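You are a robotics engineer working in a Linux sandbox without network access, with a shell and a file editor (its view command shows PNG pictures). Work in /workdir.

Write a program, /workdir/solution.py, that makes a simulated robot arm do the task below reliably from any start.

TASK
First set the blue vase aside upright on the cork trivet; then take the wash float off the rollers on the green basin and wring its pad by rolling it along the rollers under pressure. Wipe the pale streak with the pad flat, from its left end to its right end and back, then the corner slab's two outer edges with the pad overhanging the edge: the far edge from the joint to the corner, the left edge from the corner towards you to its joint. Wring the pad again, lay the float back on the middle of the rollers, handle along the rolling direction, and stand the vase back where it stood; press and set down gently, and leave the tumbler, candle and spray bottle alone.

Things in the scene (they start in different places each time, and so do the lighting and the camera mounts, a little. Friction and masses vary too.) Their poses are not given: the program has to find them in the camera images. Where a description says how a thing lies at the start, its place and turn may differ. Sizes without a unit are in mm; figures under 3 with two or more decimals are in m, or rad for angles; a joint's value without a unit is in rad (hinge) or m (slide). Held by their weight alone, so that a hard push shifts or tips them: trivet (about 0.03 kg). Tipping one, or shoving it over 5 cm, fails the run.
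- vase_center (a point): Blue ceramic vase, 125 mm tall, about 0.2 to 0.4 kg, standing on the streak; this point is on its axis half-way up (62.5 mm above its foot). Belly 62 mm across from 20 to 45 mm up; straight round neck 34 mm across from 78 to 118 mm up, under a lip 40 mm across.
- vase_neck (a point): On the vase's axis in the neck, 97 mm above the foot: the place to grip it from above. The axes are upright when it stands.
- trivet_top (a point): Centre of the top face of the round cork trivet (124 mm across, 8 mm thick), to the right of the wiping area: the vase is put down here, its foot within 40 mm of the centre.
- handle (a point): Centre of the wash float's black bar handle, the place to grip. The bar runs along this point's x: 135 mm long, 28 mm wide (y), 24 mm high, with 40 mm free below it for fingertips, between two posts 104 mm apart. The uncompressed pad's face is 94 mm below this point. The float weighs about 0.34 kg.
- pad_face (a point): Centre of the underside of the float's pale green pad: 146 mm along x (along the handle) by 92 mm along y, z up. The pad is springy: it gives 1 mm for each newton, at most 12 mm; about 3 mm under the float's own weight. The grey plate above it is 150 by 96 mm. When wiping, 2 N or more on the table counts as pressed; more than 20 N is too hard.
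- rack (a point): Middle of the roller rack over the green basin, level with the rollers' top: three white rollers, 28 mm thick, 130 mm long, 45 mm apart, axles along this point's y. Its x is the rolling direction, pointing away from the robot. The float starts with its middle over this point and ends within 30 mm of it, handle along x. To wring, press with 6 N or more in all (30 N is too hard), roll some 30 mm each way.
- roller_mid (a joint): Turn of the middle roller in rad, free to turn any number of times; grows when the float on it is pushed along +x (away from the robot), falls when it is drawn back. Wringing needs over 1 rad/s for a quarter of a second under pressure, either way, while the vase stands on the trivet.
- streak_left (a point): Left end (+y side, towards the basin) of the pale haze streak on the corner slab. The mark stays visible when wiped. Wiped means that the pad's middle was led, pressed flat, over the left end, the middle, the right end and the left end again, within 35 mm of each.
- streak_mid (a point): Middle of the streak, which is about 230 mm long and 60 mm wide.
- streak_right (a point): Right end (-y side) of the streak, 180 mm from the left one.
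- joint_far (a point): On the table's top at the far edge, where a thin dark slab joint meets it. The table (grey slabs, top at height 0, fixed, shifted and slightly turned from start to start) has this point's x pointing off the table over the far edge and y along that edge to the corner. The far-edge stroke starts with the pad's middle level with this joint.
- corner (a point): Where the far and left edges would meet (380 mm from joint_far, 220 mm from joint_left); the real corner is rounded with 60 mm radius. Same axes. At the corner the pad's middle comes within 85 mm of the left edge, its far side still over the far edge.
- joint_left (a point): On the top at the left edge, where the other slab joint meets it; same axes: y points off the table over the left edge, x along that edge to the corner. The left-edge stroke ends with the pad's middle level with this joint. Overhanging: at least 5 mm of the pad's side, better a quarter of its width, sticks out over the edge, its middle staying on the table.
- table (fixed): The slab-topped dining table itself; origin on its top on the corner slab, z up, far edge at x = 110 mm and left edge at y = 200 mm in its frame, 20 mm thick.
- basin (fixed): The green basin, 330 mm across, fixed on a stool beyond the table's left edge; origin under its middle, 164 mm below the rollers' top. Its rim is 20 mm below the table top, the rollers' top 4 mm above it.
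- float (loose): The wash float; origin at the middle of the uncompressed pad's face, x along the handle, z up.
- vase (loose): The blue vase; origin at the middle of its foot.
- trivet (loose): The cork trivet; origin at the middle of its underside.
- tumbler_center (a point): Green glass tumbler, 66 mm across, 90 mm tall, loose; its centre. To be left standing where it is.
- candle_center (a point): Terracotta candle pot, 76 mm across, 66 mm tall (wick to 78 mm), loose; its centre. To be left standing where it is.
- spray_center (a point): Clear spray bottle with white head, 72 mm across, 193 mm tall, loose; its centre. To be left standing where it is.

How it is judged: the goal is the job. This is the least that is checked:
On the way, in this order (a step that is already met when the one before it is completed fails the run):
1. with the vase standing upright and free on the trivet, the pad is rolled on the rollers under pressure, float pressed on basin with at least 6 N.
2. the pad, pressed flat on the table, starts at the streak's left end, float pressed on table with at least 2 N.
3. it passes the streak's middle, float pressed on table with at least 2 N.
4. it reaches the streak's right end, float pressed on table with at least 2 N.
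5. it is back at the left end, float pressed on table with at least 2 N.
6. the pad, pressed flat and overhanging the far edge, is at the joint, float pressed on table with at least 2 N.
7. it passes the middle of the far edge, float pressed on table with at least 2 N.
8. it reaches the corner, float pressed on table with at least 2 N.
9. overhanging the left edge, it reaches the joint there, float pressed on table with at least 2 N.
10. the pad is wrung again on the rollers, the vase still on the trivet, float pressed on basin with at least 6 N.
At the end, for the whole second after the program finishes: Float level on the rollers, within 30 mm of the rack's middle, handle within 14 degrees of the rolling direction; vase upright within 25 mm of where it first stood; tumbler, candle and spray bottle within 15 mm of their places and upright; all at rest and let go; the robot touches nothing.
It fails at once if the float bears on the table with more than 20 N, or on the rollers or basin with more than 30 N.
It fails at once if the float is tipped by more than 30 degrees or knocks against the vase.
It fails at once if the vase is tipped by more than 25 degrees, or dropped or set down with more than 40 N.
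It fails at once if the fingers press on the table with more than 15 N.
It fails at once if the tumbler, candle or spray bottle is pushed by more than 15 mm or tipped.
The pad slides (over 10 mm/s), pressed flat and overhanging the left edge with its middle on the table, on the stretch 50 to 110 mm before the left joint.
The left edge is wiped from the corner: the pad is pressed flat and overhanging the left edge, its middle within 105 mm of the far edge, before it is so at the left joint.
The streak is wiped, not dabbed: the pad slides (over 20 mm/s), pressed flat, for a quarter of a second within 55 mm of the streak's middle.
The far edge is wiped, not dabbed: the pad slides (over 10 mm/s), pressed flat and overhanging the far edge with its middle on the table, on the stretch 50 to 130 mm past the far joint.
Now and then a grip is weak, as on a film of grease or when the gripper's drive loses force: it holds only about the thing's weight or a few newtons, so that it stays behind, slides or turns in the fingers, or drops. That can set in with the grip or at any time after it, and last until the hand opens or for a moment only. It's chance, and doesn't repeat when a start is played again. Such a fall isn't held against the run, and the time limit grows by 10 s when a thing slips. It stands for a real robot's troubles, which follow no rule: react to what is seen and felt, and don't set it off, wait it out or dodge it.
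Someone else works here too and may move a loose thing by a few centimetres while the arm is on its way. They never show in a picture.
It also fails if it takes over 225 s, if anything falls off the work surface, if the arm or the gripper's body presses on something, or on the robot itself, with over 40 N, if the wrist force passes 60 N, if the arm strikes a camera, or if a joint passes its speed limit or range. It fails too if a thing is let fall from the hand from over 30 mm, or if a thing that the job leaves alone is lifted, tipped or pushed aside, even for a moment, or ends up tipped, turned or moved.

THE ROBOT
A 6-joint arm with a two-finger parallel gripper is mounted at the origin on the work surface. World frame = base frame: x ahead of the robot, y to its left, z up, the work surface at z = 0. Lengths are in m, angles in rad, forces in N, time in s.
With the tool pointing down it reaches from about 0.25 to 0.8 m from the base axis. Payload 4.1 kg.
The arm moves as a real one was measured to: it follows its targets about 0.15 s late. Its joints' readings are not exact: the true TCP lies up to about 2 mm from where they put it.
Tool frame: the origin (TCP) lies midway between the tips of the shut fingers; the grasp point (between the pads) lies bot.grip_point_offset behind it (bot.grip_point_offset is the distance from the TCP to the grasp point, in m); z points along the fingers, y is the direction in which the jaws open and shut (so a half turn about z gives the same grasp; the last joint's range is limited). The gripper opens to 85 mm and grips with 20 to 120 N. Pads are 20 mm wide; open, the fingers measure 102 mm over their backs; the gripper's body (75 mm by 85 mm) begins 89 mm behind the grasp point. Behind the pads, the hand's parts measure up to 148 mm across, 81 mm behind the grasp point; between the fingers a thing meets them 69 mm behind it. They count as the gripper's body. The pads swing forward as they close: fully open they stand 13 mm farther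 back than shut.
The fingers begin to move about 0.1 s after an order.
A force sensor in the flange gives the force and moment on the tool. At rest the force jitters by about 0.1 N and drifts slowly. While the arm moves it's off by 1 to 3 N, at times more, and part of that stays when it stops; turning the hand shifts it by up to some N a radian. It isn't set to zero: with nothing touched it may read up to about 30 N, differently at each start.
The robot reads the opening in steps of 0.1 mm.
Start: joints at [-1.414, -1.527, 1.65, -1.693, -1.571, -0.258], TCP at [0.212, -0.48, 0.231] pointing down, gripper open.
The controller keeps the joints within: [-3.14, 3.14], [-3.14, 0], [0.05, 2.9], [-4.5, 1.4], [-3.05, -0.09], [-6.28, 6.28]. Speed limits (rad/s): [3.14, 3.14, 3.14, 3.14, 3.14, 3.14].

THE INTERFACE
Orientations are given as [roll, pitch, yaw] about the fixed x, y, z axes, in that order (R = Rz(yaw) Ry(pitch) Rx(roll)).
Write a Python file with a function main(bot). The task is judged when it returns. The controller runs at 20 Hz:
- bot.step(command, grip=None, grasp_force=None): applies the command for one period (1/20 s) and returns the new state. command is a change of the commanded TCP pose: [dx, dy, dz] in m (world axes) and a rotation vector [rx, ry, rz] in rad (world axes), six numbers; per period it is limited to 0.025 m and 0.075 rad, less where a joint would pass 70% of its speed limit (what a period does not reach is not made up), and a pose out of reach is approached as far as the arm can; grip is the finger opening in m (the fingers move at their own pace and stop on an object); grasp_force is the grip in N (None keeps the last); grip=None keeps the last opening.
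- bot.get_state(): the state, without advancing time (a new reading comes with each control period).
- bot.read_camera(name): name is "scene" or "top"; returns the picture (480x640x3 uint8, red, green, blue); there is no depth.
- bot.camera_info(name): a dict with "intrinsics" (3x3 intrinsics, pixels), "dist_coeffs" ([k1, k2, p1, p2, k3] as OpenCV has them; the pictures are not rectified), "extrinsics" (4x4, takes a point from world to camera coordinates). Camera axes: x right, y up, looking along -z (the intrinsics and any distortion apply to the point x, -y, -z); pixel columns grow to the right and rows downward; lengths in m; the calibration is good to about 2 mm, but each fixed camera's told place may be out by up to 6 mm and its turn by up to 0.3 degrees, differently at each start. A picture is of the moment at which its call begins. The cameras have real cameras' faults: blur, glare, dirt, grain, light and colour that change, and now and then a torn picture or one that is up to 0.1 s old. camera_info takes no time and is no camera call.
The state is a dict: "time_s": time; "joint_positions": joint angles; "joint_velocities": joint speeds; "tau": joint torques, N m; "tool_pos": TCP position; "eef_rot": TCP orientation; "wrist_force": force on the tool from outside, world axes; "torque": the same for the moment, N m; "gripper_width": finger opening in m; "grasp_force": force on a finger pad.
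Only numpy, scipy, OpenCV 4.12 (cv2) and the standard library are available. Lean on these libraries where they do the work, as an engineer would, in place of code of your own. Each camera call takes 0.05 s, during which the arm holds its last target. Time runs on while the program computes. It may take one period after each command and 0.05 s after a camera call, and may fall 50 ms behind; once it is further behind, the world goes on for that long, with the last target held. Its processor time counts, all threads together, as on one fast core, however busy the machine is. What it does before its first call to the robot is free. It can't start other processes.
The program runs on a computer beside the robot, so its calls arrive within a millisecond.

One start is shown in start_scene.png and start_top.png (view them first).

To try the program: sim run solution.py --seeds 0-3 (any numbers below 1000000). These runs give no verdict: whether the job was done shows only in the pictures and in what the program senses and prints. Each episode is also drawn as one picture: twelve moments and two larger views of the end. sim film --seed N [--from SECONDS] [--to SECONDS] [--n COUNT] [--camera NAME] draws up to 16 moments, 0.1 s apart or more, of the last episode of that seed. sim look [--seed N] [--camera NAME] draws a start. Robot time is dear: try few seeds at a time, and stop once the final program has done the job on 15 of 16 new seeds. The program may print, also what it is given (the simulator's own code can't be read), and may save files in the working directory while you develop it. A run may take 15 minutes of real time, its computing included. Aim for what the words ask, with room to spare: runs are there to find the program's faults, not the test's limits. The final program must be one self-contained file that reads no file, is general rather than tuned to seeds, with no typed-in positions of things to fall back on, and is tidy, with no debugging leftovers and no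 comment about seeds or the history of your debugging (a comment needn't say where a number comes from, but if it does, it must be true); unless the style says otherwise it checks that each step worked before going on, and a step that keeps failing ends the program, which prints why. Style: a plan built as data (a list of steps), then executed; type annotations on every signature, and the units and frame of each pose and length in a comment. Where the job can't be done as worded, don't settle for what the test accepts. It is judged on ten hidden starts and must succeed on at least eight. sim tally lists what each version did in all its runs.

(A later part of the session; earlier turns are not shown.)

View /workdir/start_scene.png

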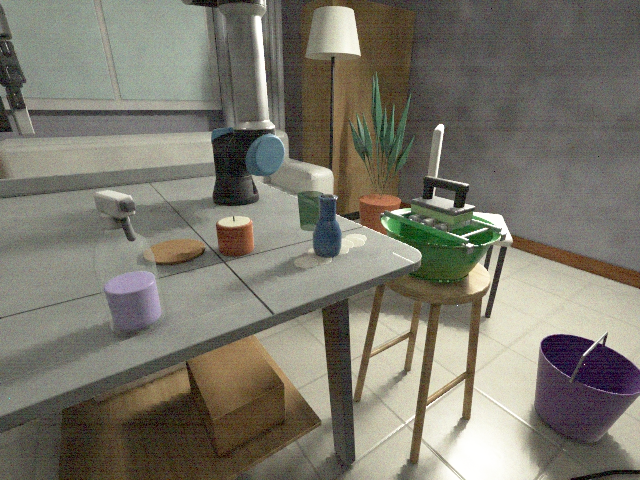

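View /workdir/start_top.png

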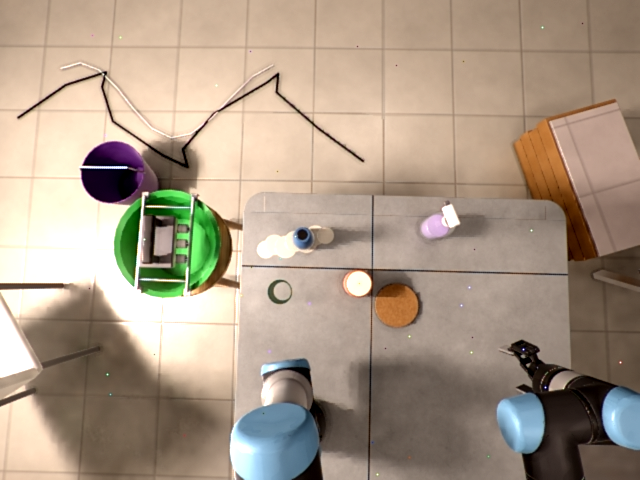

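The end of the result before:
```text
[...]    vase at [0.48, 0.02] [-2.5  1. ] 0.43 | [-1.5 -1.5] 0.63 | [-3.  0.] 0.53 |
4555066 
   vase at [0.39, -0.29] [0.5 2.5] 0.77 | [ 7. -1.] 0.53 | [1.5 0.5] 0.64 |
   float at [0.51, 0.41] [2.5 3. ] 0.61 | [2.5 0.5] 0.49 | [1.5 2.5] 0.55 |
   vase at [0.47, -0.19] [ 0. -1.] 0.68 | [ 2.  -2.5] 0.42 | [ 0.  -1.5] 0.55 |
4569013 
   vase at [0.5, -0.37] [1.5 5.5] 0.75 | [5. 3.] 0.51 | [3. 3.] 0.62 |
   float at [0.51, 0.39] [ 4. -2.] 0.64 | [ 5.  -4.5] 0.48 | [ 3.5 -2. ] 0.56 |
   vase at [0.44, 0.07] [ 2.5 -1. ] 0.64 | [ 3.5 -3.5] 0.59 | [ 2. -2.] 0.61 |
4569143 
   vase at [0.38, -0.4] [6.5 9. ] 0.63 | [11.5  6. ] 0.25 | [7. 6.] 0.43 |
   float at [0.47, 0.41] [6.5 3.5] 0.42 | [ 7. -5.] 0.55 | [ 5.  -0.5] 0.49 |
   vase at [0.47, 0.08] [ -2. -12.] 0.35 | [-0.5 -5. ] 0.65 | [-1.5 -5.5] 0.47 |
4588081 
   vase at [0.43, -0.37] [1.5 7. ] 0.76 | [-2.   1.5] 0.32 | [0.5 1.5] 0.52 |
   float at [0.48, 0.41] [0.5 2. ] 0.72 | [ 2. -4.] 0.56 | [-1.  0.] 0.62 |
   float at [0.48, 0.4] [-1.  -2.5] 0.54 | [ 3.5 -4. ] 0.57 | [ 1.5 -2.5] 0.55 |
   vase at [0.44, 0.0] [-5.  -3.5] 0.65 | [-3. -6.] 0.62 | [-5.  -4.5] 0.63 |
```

```bash
cd /workdir; cat > /tmp/v.py <<'E'
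import sys;sys.path.insert(0,'/workdir/dev')
from rl import *
np.set_printoptions(precision=2,suppress=True,linewidth=200)
for f in sorted(glob.glob('/workdir/data/g_*'))[:8]:
    d=np.load(f)
    for n in('top','scene'):
        im=np.median(d[n],0).astype(np.float32);hp=cv2.GaussianBlur(im,(0,0),.8)-cv2.GaussianBlur(im,(0,0),2.5)
        sat=im.max(-1)-im.min(-1);m=(cv2.dilate(sat,np.ones((9,9)))<70).astype(np.uint8);o=[]
        for c in(0,2):
            _,W=cv2.findTransformECC(hp[...,1].copy(),hp[...,c].copy(),np.eye(2,3,dtype=np.float32),cv2.MOTION_AFFINE,(3,30,1e-5),m,1)
            o.append(((np.diag(W)-1)*1e3,W@[320,240,1]-[320,240]))
        print(n,o)
ims=[]
for a in('4279666','4588081','4569143','4569013'):
    D=load(a);s=[s for s in D['shots'] if s['by']=='inspect'];t=[x for x in D['shots'] if x['held']=='vase' and x['t']<s[0]['t']][-1]['tcp'].copy();t[2]=.008
    h=[x for x in D['shots'] if x['held']=='vase'][-1]['tcp'].copy();h[2]=0
    ims.append(np.vstack([crop(V(D,s[0]),t[:3]+[0,0,.05],25,[(MODELS['vase'],t,(255,0,0))]),crop(V(D,s[-2]),h[:3]+[0,0,.05],25,[(MODELS['vase'],h,(255,0,0))])]))
cv2.imwrite('/tmp/a.png',np.hstack(ims))
E
python3 /tmp/v.py
```

View /tmp/a.png

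```text
top [(array([-0.15, -0.12], dtype=float32), array([-0.01,  0.  ])), (array([-0.55, -0.49], dtype=float32), array([ 0.  , -0.01]))]
scene [(array([ 0.03, -0.2 ], dtype=float32), array([-0., -0.])), (array([-0.17,  0.01], dtype=float32), array([0.01, 0.02]))]
top [(array([-0.08, -0.13], dtype=float32), array([0., 0.])), (array([-0.58, -0.47], dtype=float32), array([-0., -0.]))]
scene [(array([-0.02,  0.05], dtype=float32), array([0.01, 0.02])), (array([-0.08, -0.14], dtype=float32), array([-0., -0.]))]
top [(array([-0.19,  0.  ], dtype=float32), array([ 0.01, -0.  ])), (array([-0.64, -0.61], dtype=float32), array([ 0.  , -0.01]))]
scene [(array([ 0.03, -0.12], dtype=float32), array([0.01, 0.02])), (array([-0.09, -0.21], dtype=float32), array([-0.  ,  0.01]))]
top [(array([-0.18, -0.18], dtype=float32), array([ 0.01, -0.  ])), (array([-0.63, -0.51], dtype=float32), array([ 0.01, -0.  ]))]
scene [(array([-0.02, -0.04], dtype=float32), array([0.01, 0.02])), (array([-0.08, -0.11], dtype=float32), array([0.  , 0.02]))]
top [(array([-0.12, -0.14], dtype=float32), array([0.01, 0.01])), (array([-0.52, -0.53], dtype=float32), array([-0.01, -0.  ]))]
scene [(array([ 0.01, -0.15], dtype=float32), array([0.01, 0.  ])), (array([-0.17, -0.12], dtype=float32), array([-0.  ,  0.02]))]
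top [(array([-0.2 , -0.17], dtype=float32), array([ 0.02, -0.01])), (array([-0.62, -0.53], dtype=float32), array([0.02, 0.  ]))]
scene [(array([-0.02,  0.03], dtype=float32), array([0.02, 0.01])), (array([-0.08, -0.17], dtype=float32), array([-0.  ,  0.01]))]
top [(array([-0.16, -0.11], dtype=float32), array([ 0.02, -0.02])), (array([-0.72, -0.65], dtype=float32), array([-0.  , -0.01]))]
scene [(array([-0.06,  0.01], dtype=float32), array([0., 0.])), (array([-0.13, -0.09], dtype=float32), array([-0.  ,  0.02]))]
top [(array([-0.23, -0.1 ], dtype=float32), array([ 0.01, -0.  ])), (array([-0.69, -0.52], dtype=float32), array([ 0.01, -0.01]))]
scene [(array([-0.02,  0.06], dtype=float32), array([0.01, 0.02])), (array([-0.06, -0.2 ], dtype=float32), array([-0.01,  0.01]))]
```

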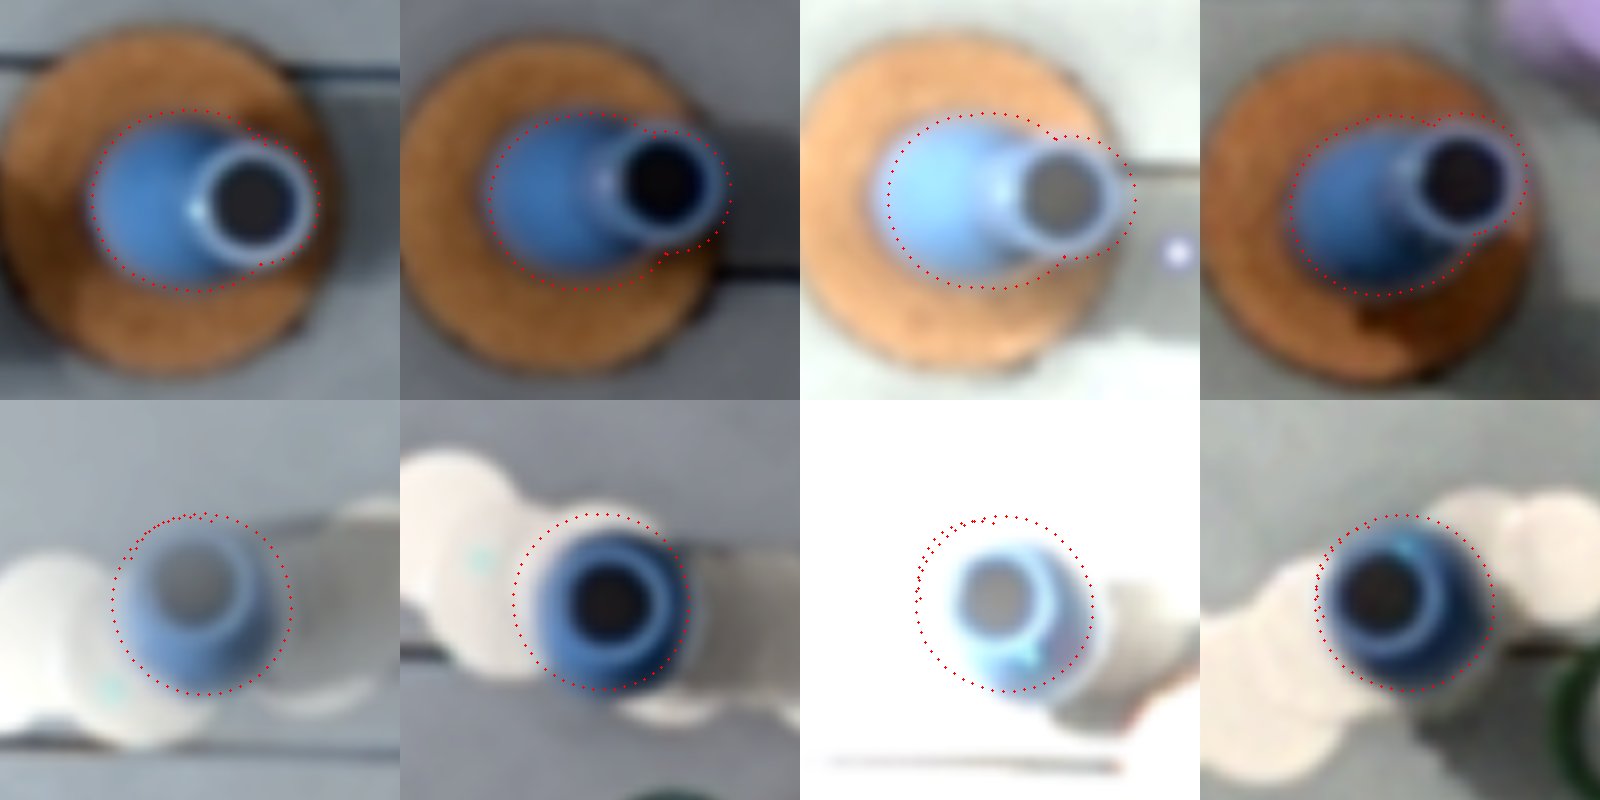

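```bash
cd /workdir; PYTHONPATH=dev python3 - <<'E'
from ed import R
R('''(0.020, 0.031), (0.045, 0.031), (0.078, 0.017)),
             lathe(BLUE, (0.078, 0.017), (0.118, 0.017)),
             lathe(BLUE, (0.118, 0.020), (0.125, 0.020))],''','''(0.020, 0.030), (0.045, 0.030), (0.078, 0.017)),
             lathe(BLUE, (0.078, 0.017), (0.118, 0.017)),
             lathe(BLUE, (0.118, 0.019), (0.125, 0.019)),
             lathe(DARK, (0.125, 0.013))],''')
E
export OMP_NUM_THREADS=1 OPENBLAS_NUM_THREADS=1; cd dev; python3 recal.py -5;  python3 off.py | cut -d'|' -f1,4,5,8,9
```

```text
4279666 
   vase at [0.37, -0.29] [-3.   2.5] 0.75 | [2.5 0.5] 0.50 | [0.5 1. ] 0.62 |
   float at [0.53, 0.41] [-1.5 -3. ] 0.60 | [ 0.5 -3. ] 0.54 | [ 0. -2.] 0.56 |
   vase at [0.48, 0.02] [-3.  0.] 0.51 | [-1.  -2.5] 0.56 | [-3. -1.] 0.53 |
4555066 
   vase at [0.39, -0.29] [0.5 1. ] 0.81 | [ 6. -1.] 0.54 | [2.5 0. ] 0.66 |
   float at [0.51, 0.41] [2.5 2.5] 0.61 | [3. 0.] 0.49 | [1.5 2.5] 0.55 |
   vase at [0.47, -0.19] [-0.5 -1. ] 0.75 | [ 4.5 -3.5] 0.41 | [ 1.5 -2.5] 0.57 |
4569013 
   vase at [0.5, -0.37] [2. 4.] 0.78 | [5.5 2.5] 0.54 | [3.5 3. ] 0.66 |
   float at [0.51, 0.39] [ 3.5 -2. ] 0.64 | [ 5.5 -5. ] 0.48 | [ 3.5 -2. ] 0.56 |
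   vase at [0.44, 0.07] [ 2.5 -1. ] 0.73 | [-1.5  0.5] 0.49 | [ 1.5 -1.5] 0.60 |
4569143 
   vase at [0.38, -0.4] [6.5 7. ] 0.66 | [9.5 6. ] 0.17 | [6.5 6. ] 0.41 |
   float at [0.47, 0.41] [6.  3.5] 0.42 | [ 7. -5.] 0.55 | [ 5. -1.] 0.49 |
   vase at [0.47, 0.08] [-1. -7.] 0.47 | [-0.5 -5. ] 0.52 | [-0.5 -6. ] 0.49 |
4588081 
   vase at [0.43, -0.37] [2.5 5. ] 0.79 | [-0.5  1.5] 0.32 | [1.5 1.5] 0.54 |
   float at [0.48, 0.41] [0.5 2. ] 0.72 | [ 2. -4.] 0.56 | [-0.5  0. ] 0.62 |
   float at [0.48, 0.4] [ 1.  -2.5] 0.54 | [ 4. -5.] 0.57 | [ 1.5 -2.5] 0.55 |
   vase at [0.44, 0.0] [-4.5 -4.5] 0.75 | [-2.5 -6. ] 0.54 | [-5.  -4.5] 0.65 |
(2.0894434452056885, 0.3000214099884033)
0 tabl 0.50 0.31 | vase 0.68 0.59 | triv 0.64 0.29 | spra 0.21 0.36 | stre 0.56 0.57
1 tabl 0.59 0.34 !14 | vase 0.51 0.56 | triv 0.68 0.47 | spra 0.34 0.36 | stre 0.43 0.35
2 tabl 0.64 0.39 | vase 0.72 0.54 | triv 0.67 0.56 | spra 0.31 0.38 | stre 0.52 0.43
3 tabl 0.55 0.32 | vase 0.75 0.59 | triv 0.67 0.36 | spra 0.38 0.38 | stre 0.60 0.39
4 tabl 0.53 0.32 | vase 0.66 0.62 | triv 0.64 0.58 | spra 0.14 0.39 | stre 0.55 0.57
5 tabl 0.55 0.40 | vase 0.74 0.53 | triv 0.71 0.31 | spra 0.36 0.37 | stre 0.61 0.43
6 tabl 0.55 0.30 | vase 0.73 0.49 | triv 0.65 0.52 | spra 0.40 0.24 | stre 0.37 0.30
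7 tabl 0.61 0.35 | vase 0.74 0.48 | triv 0.67 0.50 | spra 0.30 0.35 | stre 0.64 0.45
8 tabl 0.60 0.29 | vase 0.76 0.54 | triv 0.69 0.37 | spra 0.36 0.31 | stre 0.53 0.34
9 tabl 0.60 0.40 | vase 0.64 0.57 | triv 0.41 0.53 | spra 0.05 0.33 | stre 0.11 0.44
10 tabl 0.57 0.40 | vase 0.75 0.58 | triv 0.65 0.54 | spra 0.29 0.38 | stre 0.45 0.39
11 tabl 0.35 0.33 | vase 0.55 0.55 | triv 0.52 0.36 | spra 0.03 0.37 | stre 0.00 0.44
12 tabl 0.58 0.34 | vase 0.69 0.52 | triv 0.67 0.38 | spra 0.37 0.37 | stre 0.55 0.40
13 tabl 0.61 0.37 | vase 0.73 0.57 | triv 0.66 0.35 | spra 0.36 0.36 | stre 0.53 0.46
14 tabl 0.67 0.39 | vase 0.69 0.52 | triv 0.65 0.31 | spra 0.35 0.38 | stre 0.47 0.41
15 tabl 0.56 0.30 | vase 0.74 0.47 | triv 0.65 0.50 | spra 0.40 0.39 | stre 0.60 0.54
16 tabl 0.65 0.30 | vase 0.73 0.50 | triv 0.65 0.55 | spra 0.31 0.37 | stre 0.53 0.26
17 tabl 0.58 0.29 | vase 0.72 0.48 | triv 0.67 0.44 | spra 0.42 0.38 | stre 0.54 0.47
18 tabl 0.57 0.32 | vase 0.67 0.49 | triv 0.62 0.51 | spra 0.06 0.35 !611 | stre 0.36 0.44
19 tabl 0.52 0.30 | vase 0.74 0.54 | triv 0.68 0.31 | spra 0.36 0.35 | stre 0.58 0.36
20 tabl 0.56 0.24 | vase 0.75 0.41 | triv 0.65 0.41 | spra 0.37 0.32 | stre 0.48 0.35
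21 tabl 0.53 0.28 | vase 0.73 0.61 | triv 0.67 0.54 | spra 0.29 0.38 | stre 0.67 0.46
22 tabl 0.56 0.31 | vase 0.73 0.36 | triv 0.67 0.33 | spra 0.31 0.35 | stre 0.63 0.16
23 tabl 0.48 0.26 | vase 0.75 0.53 | triv 0.67 0.54 | spra 0.42 0.29 | stre 0.58 0.44
```

```bash
cd /workdir; sed -i 's/range(7)/range(5)/; s/np.savez_compressed("\/workdir\/data\/g_%d.npz"%int(time.time()\*1000),\*\*d)/n="\/workdir\/data\/tmp_%d.npz"%time.time_ns();np.savez(n,**d);print(n)/' dev/grab.py
sim run dev/grab.py --seeds 100-159 > /tmp/g.txt; python3 - <<'E'
import re,os
for s,f in re.findall(r'seed (\d+): ran.*?(/workdir/data/tmp_\d+.npz)',open('/tmp/g.txt').read(),re.S): os.rename(f,f'/workdir/data/g_9{s}.npz')
E
head -2 /tmp/g.txt; PYTHONPATH=dev python3 - <<'E'
from ed import R
R("LEFT_JOINT + 0.08)","LEFT_JOINT + 0.055)")
E
export OMP_NUM_THREADS=1 OPENBLAS_NUM_THREADS=1; cd dev; python3 off.py | tail -60; python3 offplan.py | tail -60
```

```text
seed 100: ran (1.8 s)
  peaks (forces smoothed over 0.04 s; joint_speed as a share of its limit): {'wrist_N': 0.02, 'joint_speed': 0.0}
24 tabl 0.69 0.33 | rack 0.51 0.23 | floa 0.73 0.56 | vase 0.71 0.36 | triv 0.65 0.38 | tumb 0.50 0.45 | cand 0.47 0.49 | spra 0.31 0.34 | stre 0.60 0.30
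25 tabl 0.60 0.35 | rack 0.50 0.25 | floa 0.63 0.55 | vase 0.72 0.48 | triv 0.61 0.57 | tumb 0.41 0.25 | cand 0.53 0.49 | spra 0.30 0.35 | stre 0.48 0.36
26 tabl 0.58 0.32 | rack 0.45 0.28 | floa 0.55 0.57 | vase 0.72 0.58 | triv 0.62 0.53 | tumb 0.48 0.49 | cand 0.51 0.40 | spra 0.35 0.39 | stre 0.64 0.43
27 tabl 0.52 0.38 | rack 0.44 0.26 | floa 0.53 0.57 !14 | vase 0.71 0.61 | triv 0.57 0.49 | tumb 0.48 0.50 | cand 0.40 0.46 | spra 0.24 0.35 | stre 0.32 0.44
28 tabl 0.62 0.32 | rack 0.45 0.25 | floa 0.63 0.56 | vase 0.77 0.60 | triv 0.69 0.45 | tumb 0.48 0.47 | cand 0.56 0.43 | spra 0.33 0.36 | stre 0.54 0.41
29 tabl 0.57 0.37 | rack 0.48 0.24 | floa 0.52 0.56 | vase 0.66 0.54 | triv 0.59 0.52 !14 | tumb 0.42 0.38 | cand 0.49 0.53 | spra 0.30 0.33 | stre 0.24 0.29
30 tabl 0.64 0.38 | rack 0.52 0.29 | floa 0.64 0.55 | vase 0.76 0.60 | triv 0.67 0.40 | tumb 0.42 0.37 | cand 0.58 0.53 | spra 0.36 0.37 | stre 0.49 0.32
31 tabl 0.63 0.40 | rack 0.51 0.25 | floa 0.71 0.55 | vase 0.73 0.52 | triv 0.65 0.53 | tumb 0.40 0.45 | cand 0.21 0.22 !372 | spra 0.22 0.37 | stre 0.51 0.41
32 tabl 0.56 0.32 | rack 0.46 0.25 | floa 0.54 0.54 | vase 0.73 0.57 | triv 0.64 0.56 | tumb 0.39 0.38 | cand 0.59 0.53 | spra 0.29 0.38 | stre 0.64 0.54
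33 tabl 0.56 0.43 | rack 0.44 0.25 | floa 0.64 0.58 | vase 0.70 0.57 | triv 0.64 0.53 | tumb 0.40 0.23 | cand 0.50 0.50 | spra 0.31 0.38 | stre 0.46 0.27
34 tabl 0.57 0.26 | rack 0.48 0.20 | floa 0.57 0.41 | vase 0.69 0.32 | triv 0.66 0.43 | tumb 0.36 0.45 | cand 0.52 0.43 | spra 0.26 0.31 | stre 0.55 0.10
35 tabl 0.60 0.37 | rack 0.54 0.25 | floa 0.64 0.56 | vase 0.73 0.52 | triv 0.69 0.36 | tumb 0.51 0.44 | cand 0.56 0.41 | spra 0.36 0.36 | stre 0.45 0.39
36 tabl 0.66 0.38 | rack 0.48 0.25 | floa 0.67 0.56 | vase 0.75 0.53 | triv 0.68 0.55 | tumb 0.44 0.40 | cand 0.57 0.50 | spra 0.33 0.39 | stre 0.40 0.34
37 tabl 0.50 0.32 | rack 0.47 0.25 | floa 0.67 0.52 | vase 0.75 0.65 | triv 0.65 0.38 | tumb 0.42 0.40 | cand 0.53 0.26 | spra 0.34 0.38 | stre 0.62 0.46
38 tabl 0.62 0.34 | rack 0.50 0.23 | floa 0.67 0.51 | vase 0.78 0.61 | triv 0.68 0.37 | tumb 0.59 0.47 | cand 0.57 0.17 | spra 0.38 0.38 | stre 0.61 0.46
39 tabl 0.59 0.31 | rack 0.43 0.25 | floa 0.54 0.55 | vase 0.73 0.54 | triv 0.65 0.55 | tumb 0.38 0.27 | cand 0.61 0.55 | spra 0.37 0.35 | stre 0.57 0.31
40 tabl 0.49 0.32 | rack 0.22 0.27 | floa 0.34 0.56 | vase 0.40 0.52 | triv 0.49 0.55 | tumb 0.33 0.55 | cand 0.46 0.36 | spra 0.16 0.37 | stre 0.12 0.20
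41 tabl 0.58 0.36 | rack 0.52 0.26 | floa 0.64 0.57 | vase 0.77 0.53 | triv 0.72 0.54 | tumb 0.61 0.46 | cand 0.63 0.53 | spra 0.29 0.39 | stre 0.55 0.32
42 tabl 0.42 0.24 | rack 0.39 0.23 | floa 0.50 0.55 | vase 0.65 0.47 | triv 0.56 0.48 | tumb 0.32 0.41 | cand 0.48 0.44 | spra 0.16 0.18 | stre 0.08 0.15
43 tabl 0.56 0.19 | rack 0.42 0.15 | floa 0.72 0.44 | vase 0.64 0.32 | triv 0.61 0.41 | tumb 0.44 0.22 | cand 0.39 0.41 | spra 0.08 0.32 | stre 0.30 0.14
44 tabl 0.61 0.42 | rack 0.51 0.26 | floa 0.58 0.55 | vase 0.74 0.55 | triv 0.64 0.52 | tumb 0.34 0.52 | cand 0.53 0.18 | spra 0.34 0.35 | stre 0.46 0.34
45 tabl 0.58 0.39 | rack 0.48 0.25 | floa 0.67 0.55 | vase 0.76 0.52 | triv 0.69 0.54 | tumb 0.51 0.21 | cand 0.57 0.52 | spra 0.32 0.38 | stre 0.65 0.49
46 tabl 0.70 0.35 | rack 0.45 0.22 | floa 0.58 0.53 | vase 0.75 0.45 | triv 0.68 0.48 | tumb 0.54 0.22 | cand 0.57 0.48 | spra 0.35 0.34 | stre 0.55 0.49
47 tabl 0.48 0.25 | rack 0.54 0.19 | floa 0.70 0.47 | vase 0.68 0.48 | triv 0.52 0.47 | tumb 0.47 0.41 | cand 0.60 0.43 | spra 0.32 0.35 | stre 0.56 0.37
48 tabl 0.57 0.29 | rack 0.46 0.25 | floa 0.59 0.55 | vase 0.72 0.56 | triv 0.66 0.44 | tumb 0.52 0.53 | cand 0.58 0.16 | spra 0.35 0.38 | stre 0.60 0.34
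49 tabl 0.61 0.39 | rack 0.42 0.24 | floa 0.51 0.54 | vase 0.69 0.60 | triv 0.61 0.55 | tumb 0.37 0.49 | cand 0.57 0.22 | spra 0.37 0.41 | stre 0.46 0.39
50 tabl 0.45 0.23 | rack 0.42 0.25 | floa 0.64 0.56 | vase 0.69 0.45 | triv 0.57 0.52 | tumb 0.31 0.18 | cand 0.39 0.53 | spra 0.06 0.37 | stre 0.39 0.42
51 tabl 0.53 0.35 | rack 0.44 0.24 | floa 0.60 0.53 | vase 0.69 0.51 | triv 0.66 0.52 | tumb 0.45 0.30 | cand 0.58 0.49 | spra 0.37 0.37 | stre 0.56 0.49
52 tabl 0.67 0.34 | rack 0.52 0.17 | floa 0.65 0.49 | vase 0.74 0.32 | triv 0.68 0.42 | tumb 0.29 0.23 | cand 0.56 0.44 | spra 0.42 0.20 | stre 0.57 0.30
53 tabl 0.58 0.36 | rack 0.47 0.27 | floa 0.67 0.56 | vase 0.73 0.56 | triv 0.66 0.33 | tumb 0.38 0.38 | cand 0.43 0.49 | spra 0.32 0.36 | stre 0.46 0.31
54 tabl 0.49 0.26 | rack 0.51 0.21 | floa 0.67 0.53 | vase 0.73 0.48 | triv 0.66 0.46 | tumb 0.29 0.36 | cand 0.52 0.46 | spra 0.27 0.35 | stre 0.50 0.34
55 tabl 0.60 0.41 | rack 0.51 0.26 | floa 0.72 0.58 | vase 0.76 0.61 | triv 0.69 0.56 | tumb 0.58 0.50 | cand 0.57 0.51 | spra 0.34 0.40 | stre 0.61 0.37
56 tabl 0.62 0.31 | rack 0.49 0.23 | floa 0.61 0.53 | vase 0.72 0.51 | triv 0.64 0.47 | tumb 0.52 0.41 | cand 0.53 0.48 | spra 0.35 0.33 | stre 0.52 0.31
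57 tabl 0.64 0.35 | rack 0.49 0.21 | floa 0.62 0.53 | vase 0.77 0.51 | triv 0.68 0.54 | tumb 0.38 0.33 | cand 0.55 0.50 | spra 0.33 0.38 | stre 0.61 0.36
58 tabl 0.63 0.34 | rack 0.49 0.28 | floa 0.54 0.55 | vase 0.73 0.58 | triv 0.66 0.43 | tumb 0.48 0.35 | cand 0.57 0.52 | spra 0.36 0.39 | stre 0.53 0.38
59 tabl 0.60 0.37 | rack 0.50 0.26 | floa 0.68 0.60 | vase 0.74 0.59 | triv 0.66 0.56 | tumb 0.43 0.49 | cand 0.53 0.22 | spra 0.34 0.40 | stre 0.56 0.29
60 tabl 0.53 0.25 | rack 0.49 0.25 | floa 0.69 0.50 | vase 0.71 0.46 | triv 0.66 0.52 | tumb 0.44 0.48 | cand 0.58 0.53 | spra 0.33 0.37 | stre 0.59 0.37
61 tabl 0.52 0.36 | rack 0.49 0.22 | floa 0.62 0.52 | vase 0.74 0.47 | triv 0.68 0.52 | tumb 0.45 0.20 | cand 0.54 0.49 | spra 0.36 0.38 | stre 0.63 0.48
62 tabl 0.67 0.35 | rack 0.46 0.23 | floa 0.74 0.47 | vase 0.73 0.29 | triv 0.65 0.54 | tumb 0.44 0.23 | cand 0.43 0.40 | spra 0.26 0.36 | stre 0.51 0.41
63 tabl 0.53 0.31 | rack 0.46 0.27 | floa 0.68 0.57 | vase 0.69 0.55 | triv 0.65 0.30 | tumb 0.35 0.39 | cand 0.51 0.49 | spra 0.27 0.38 | stre 0.46 0.40
64 tabl 0.59 0.31 | rack 0.47 0.27 | floa 0.68 0.55 | vase 0.74 0.45 | triv 0.64 0.55 | tumb 0.55 0.30 | cand 0.51 0.51 | spra 0.34 0.38 | stre 0.55 0.58
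65 tabl 0.60 0.35 | rack 0.46 0.23 | floa 0.69 0.56 | vase 0.75 0.57 | triv 0.64 0.31 | tumb 0.47 0.40 | cand 0.54 0.49 | spra 0.33 0.35 | stre 0.44 0.50
66 tabl 0.59 0.26 | rack 0.51 0.21 | floa 0.56 0.37 | vase 0.75 0.53 | triv 0.68 0.28 | tumb 0.53 0.31 | cand 0.55 0.47 | spra 0.36 0.33 | stre 0.57 0.41
67 tabl 0.69 0.22 | rack 0.49 0.12 | floa 0.73 0.34 | vase 0.73 0.26 | triv 0.65 0.40 | tumb 0.44 0.09 | cand 0.57 0.30 | spra 0.41 0.32 | stre 0.56 0.38
68 tabl 0.60 0.38 | rack 0.52 0.26 | floa 0.66 0.57 | vase 0.77 0.50 | triv 0.70 0.32 | tumb 0.28 0.33 | cand 0.59 0.51 | spra 0.36 0.36 | stre 0.61 0.32
69 tabl 0.63 0.37 | rack 0.46 0.26 | floa 0.70 0.53 | vase 0.74 0.58 | triv 0.66 0.57 | tumb 0.52 0.54 | cand 0.59 0.41 | spra 0.35 0.33 | stre 0.66 0.48
70 tabl 0.51 0.39 | rack 0.48 0.25 | floa 0.60 0.59 | vase 0.73 0.54 | triv 0.68 0.55 | tumb 0.39 0.27 | cand 0.59 0.52 | spra 0.34 0.37 | stre 0.60 0.45
71 tabl 0.58 0.33 | rack 0.51 0.25 | floa 0.63 0.58 | vase 0.74 0.51 | triv 0.65 0.53 | tumb 0.45 0.41 | cand 0.57 0.50 | spra 0.39 0.26 | stre 0.55 0.53
72 tabl 0.67 0.36 | rack 0.49 0.28 | floa 0.68 0.52 | vase 0.79 0.59 | triv 0.70 0.57 | tumb 0.56 0.53 | cand 0.55 0.39 | spra 0.33 0.38 | stre 0.58 0.29
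73 tabl 0.57 0.33 | rack 0.50 0.27 | floa 0.65 0.60 | vase 0.74 0.60 | triv 0.68 0.56 | tumb 0.47 0.50 | cand 0.41 0.50 | spra 0.31 0.39 | stre 0.66 0.46
74 tabl 0.57 0.33 | rack 0.45 0.18 | floa 0.55 0.51 | vase 0.65 0.45 | triv 0.57 0.31 | tumb 0.39 0.36 | cand 0.49 0.44 | spra 0.31 0.32 | stre 0.40 0.40
75 tabl 0.51 0.34 | rack 0.42 0.22 | floa 0.61 0.57 | vase 0.66 0.36 | triv 0.61 0.52 | tumb 0.26 0.39 | cand 0.55 0.55 | spra 0.33 0.36 | stre 0.59 0.42
76 tabl 0.50 0.34 | rack 0.49 0.22 | floa 0.66 0.56 | vase 0.74 0.51 | triv 0.67 0.53 | tumb 0.38 0.37 | cand 0.44 0.50 | spra 0.36 0.39 | stre 0.62 0.36
77 tabl 0.62 0.33 | rack 0.49 0.28 | floa 0.63 0.52 | vase 0.77 0.61 | triv 0.72 0.53 | tumb 0.50 0.40 | cand 0.64 0.53 | spra 0.41 0.41 | stre 0.53 0.51
78 tabl 0.59 0.29 | rack 0.50 0.22 | floa 0.70 0.51 | vase 0.74 0.49 | triv 0.64 0.49 | tumb 0.35 0.12 | cand 0.44 0.46 | spra 0.30 0.36 | stre 0.55 0.38
79 tabl 0.57 0.23 | rack 0.46 0.26 | floa 0.59 0.54 | vase 0.75 0.48 | triv 0.64 0.50 | tumb 0.55 0.36 | cand 0.58 0.45 | spra 0.40 0.31 | stre 0.55 0.13
80 tabl 0.57 0.33 | rack 0.43 0.24 | floa 0.53 0.54 | vase 0.57 0.54 | triv 0.66 0.42 | tumb 0.40 0.41 | cand 0.48 0.47 | spra 0.36 0.36 | stre 0.45 0.36
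81 tabl 0.60 0.29 | rack 0.40 0.26 | floa 0.61 0.55 | vase 0.68 0.38 | triv 0.64 0.30 | tumb 0.51 0.50 | cand 0.41 0.43 | spra 0.22 0.34 | stre 0.32 0.28
82 tabl 0.59 0.41 | rack 0.46 0.27 | floa 0.54 0.54 | vase 0.70 0.61 | triv 0.63 0.56 | tumb 0.43 0.49 | cand 0.53 0.44 | spra 0.28 0.39 | stre 0.50 0.39
83 tabl 0.52 0.27 | rack 0.52 0.19 | floa 0.72 0.48 | vase 0.72 0.44 | triv 0.66 0.43 | tumb 0.47 0.20 | cand 0.53 0.46 | spra 0.32 0.37 | stre 0.67 0.45
24 0.3s c 32 ; f 165 45 ;  0 streak ; c 115 ; room 112 ;  0 edges ; c 96 ; room 54 ; c 54
25 0.2s c 31 ; f 52 32 ;  12 streak ; c 26 ; room 12 ;  0 edges ; c 26 ; room 43 ; c 43
26 0.3s c 28 ; f 30 34 ;  46 streak ; c 13 ; room 5 ;  0 edges ; c 13 ; room 67 ; c 111
27 0.3s c 33 ; f 119 46 ;  0 streak ; c 157 ; room 61 ;  0 edges ; c 103 ; room 104 ; c 104
28 0.2s c 35 ; f 93 52 ;  0 streak ; c 60 ; room 29 ;  0 edges ; c 60 ; room 62 ; c 62
29 0.3s c 31 ; f 126 31 ;  0 streak ; c 77 ; room 77 ;  0 edges ; c 56 ; room 76 ; c 76
30 0.3s c 36 ; f 154 36 ;  0 streak ; c 103 ; room 57 ;  0 edges ; c 59 ; room 44 ; c 44
31 0.3s c 32 ; f 85 34 ;  0 streak ; c 92 ; room 36 ;  0 edges ; c 81 ; room 127 ; c 224
32 0.2s c 30 ; f 161 32 ;  0 streak ; c 85 ; room 95 ;  0 edges ; c 107 ; room 76 ; c 76
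33 0.3s c 49 ; f 44 62 ;  3 streak ; c 20 ; room 10 ;  0 edges ; c 20 ; room 72 ; c 75
34 0.3s c 35 ; f 115 126 ;  20 streak ; c 56 ; room 56 ;  0 edges ; c 42 ; room 23 ; c 23
35 0.3s c 33 ; f 103 33 ;  0 streak ; c 89 ; room 18 ;  0 edges ; c 56 ; room 56 ; c 73
36 0.3s c 35 ; f 116 35 ;  0 streak ; c 90 ; room 22 ;  0 edges ; c 39 ; room 62 ; c 102
37 0.2s c 33 ; f 93 33 ;  0 streak ; c 36 ; room 18 ;  0 edges ; c 47 ; room 60 ; c 76
38 0.3s c 36 ; f 73 109 ;  6 streak ; c 17 ; room 17 ;  0 edges ; c 17 ; room 38 ; c 38
39 0.3s c 33 ; f 93 33 ;  0 streak ; c 22 ; room 22 ;  0 edges ; c 22 ; room 37 ; c 47
40 0.2s c 30 ; f 34 59 ;  39 streak ; c 31 ; room 4 ;  12 edges ; c 13 ; room 13 ; c 82
41 0.3s c 32 ; f 81 32 ;  0 streak ; c 37 ; room 20 ;  0 edges ; c 37 ; room 77 ; c 77
42 0.2s c 31 ; f 83 58 ;  22 streak ; c 35 ; room 10 ;  0 edges ; c 61 ; room 31 ; c 31
43 0.3s c 30 ; f 77 76 ;  13 streak ; c 151 ; room 14 ;  0 edges ; c 74 ; room 74 ; c 133
44 0.3s c 31 ; f 71 31 ;  6 streak ; c 45 ; room 18 ;  0 edges ; c 45 ; room 90 ; c 90
45 0.2s c 37 ; f 34 37 ;  8 streak ; c 19 ; room 15 ;  0 edges ; c 17 ; room 17 ; c 110
46 0.2s c 32 ; f 60 36 ;  3 streak ; c 39 ; room 17 ;  0 edges ; c 24 ; room 24 ; c 80
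47 0.2s c 50 ; f 66 53 ;  5 streak ; c 72 ; room 17 ;  0 edges ; c 38 ; room 38 ; c 76
48 0.2s c 63 ; f 107 74 ;  0 streak ; c 55 ; room 17 ;  0 edges ; c 67 ; room 66 ; c 66
49 0.3s c 30 ; f 60 31 ;  0 streak ; c 86 ; room 19 ;  0 edges ; c 50 ; room 50 ; c 80
50 0.2s c 28 ; f 34 33 ;  6 streak ; c 20 ; room 4 ;  0 edges ; c 20 ; room 47 ; c 47
51 0.2s c 33 ; f 132 33 ;  0 streak ; c 88 ; room 83 ;  0 edges ; c 45 ; room 43 ; c 43
52 0.3s c 43 ; f 90 91 ;  26 streak ; c 63 ; room 40 ;  0 edges ; c 44 ; room 19 ; c 21
53 0.3s c 34 ; f 127 34 ;  0 streak ; c 72 ; room 72 ;  0 edges ; c 71 ; room 19 ; c 20
54 0.2s c 30 ; f 56 34 ;  31 streak ; c 9 ; room 7 ;  0 edges ; c 9 ; room 65 ; c 65
55 0.3s c 60 ; f 137 65 ;  0 streak ; c 154 ; room 44 ;  0 edges ; c 69 ; room 69 ; c 132
56 0.2s c 30 ; f 109 30 ;  0 streak ; c 79 ; room 73 ;  0 edges ; c 18 ; room 18 ; c 86
57 0.3s c 33 ; f 101 33 ;  0 streak ; c 57 ; room 19 ;  0 edges ; c 57 ; room 25 ; c 25
58 0.3s c 30 ; f 74 51 ;  17 streak ; c 93 ; room 13 ;  0 edges ; c 84 ; room 90 ; c 107
59 0.2s c 37 ; f 88 37 ;  3 streak ; c 34 ; room 16 ;  0 edges ; c 45 ; room 41 ; c 41
60 0.2s c 34 ; f 50 96 ;  27 streak ; c 37 ; room 9 ;  10 edges ; c 34 ; room 13 ; c 13
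61 0.2s c 35 ; f 76 35 ;  3 streak ; c 17 ; room 17 ;  0 edges ; c 17 ; room 28 ; c 50
62 0.3s c 31 ; f 151 55 ;  0 streak ; c 130 ; room 52 ;  36 edges ; c 7 ; room 7 ; c 53
63 0.4s c 34 ; f 117 36 ;  34 streak ; c 105 ; room 6 ;  0 edges ; c 42 ; room 42 ; c 83
64 0.2s c 36 ; f 118 36 ;  0 streak ; c 41 ; room 45 ;  0 edges ; c 45 ; room 56 ; c 56
65 0.3s c 32 ; f 104 32 ;  6 streak ; c 136 ; room 51 ;  0 edges ; c 99 ; room 99 ; c 105
66 0.2s c 34 ; f 78 38 ;  0 streak ; c 18 ; room 18 ;  0 edges ; c 18 ; room 33 ; c 33
67 0.2s c 34 ; f 32 36 ;  21 streak ; c 25 ; room 10 ;  0 edges ; c 25 ; room 52 ; c 89
68 0.3s c 31 ; f 101 33 ;  0 streak ; c 75 ; room 58 ;  0 edges ; c 66 ; room 66 ; c 66
69 0.2s c 33 ; f 55 43 ;  21 streak ; c 44 ; room 9 ;  0 edges ; c 42 ; room 42 ; c 86
70 0.2s c 32 ; f 176 33 ;  0 streak ; c 109 ; room 111 ;  0 edges ; c 104 ; room 68 ; c 68
71 0.3s c 33 ; f 116 33 ;  0 streak ; c 84 ; room 84 ;  0 edges ; c 84 ; room 30 ; c 30
72 0.2s c 30 ; f 49 33 ;  6 streak ; c 63 ; room 16 ;  0 edges ; c 79 ; room 97 ; c 97
73 0.3s c 32 ; f 37 32 ;  34 streak ; c 39 ; room 2 ;  0 edges ; c 34 ; room 58 ; c 69
74 0.3s c 31 ; f 70 34 ;  8 streak ; c 84 ; room 14 ;  0 edges ; c 34 ; room 88 ; c 90
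75 0.3s c 29 ; f 190 29 ;  8 streak ; c 131 ; room 108 ;  0 edges ; c 59 ; room 59 ; c 69
76 0.3s c 63 ; f 114 63 ;  13 streak ; c 84 ; room 13 ;  6 edges ; c 16 ; room 16 ; c 37
77 0.2s c 34 ; f 57 34 ;  6 streak ; c 17 ; room 17 ;  0 edges ; c 17 ; room 59 ; c 59
78 0.2s c 33 ; f 55 40 ;  10 streak ; c 15 ; room 15 ;  0 edges ; c 15 ; room 17 ; c 17
79 0.3s c 29 ; f 48 63 ;  48 streak ; c 31 ; room 3 ;  0 edges ; c 31 ; room 49 ; c 78
80 0.2s c 33 ; f 50 126 ;  20 streak ; c 54 ; room 10 ;  0 edges ; c 31 ; room 78 ; c 80
81 0.3s c 30 ; f 78 30 ;  6 streak ; c 47 ; room 15 ;  0 edges ; c 30 ; room 64 ; c 64
82 0.2s c 34 ; f 100 34 ;  5 streak ; c 77 ; room 18 ;  6 edges ; c 14 ; room 14 ; c 63
83 0.2s c 35 ; f 52 35 ;  6 streak ; c 18 ; room 14 ;  0 edges ; c 18 ; room 72 ; c 83
```

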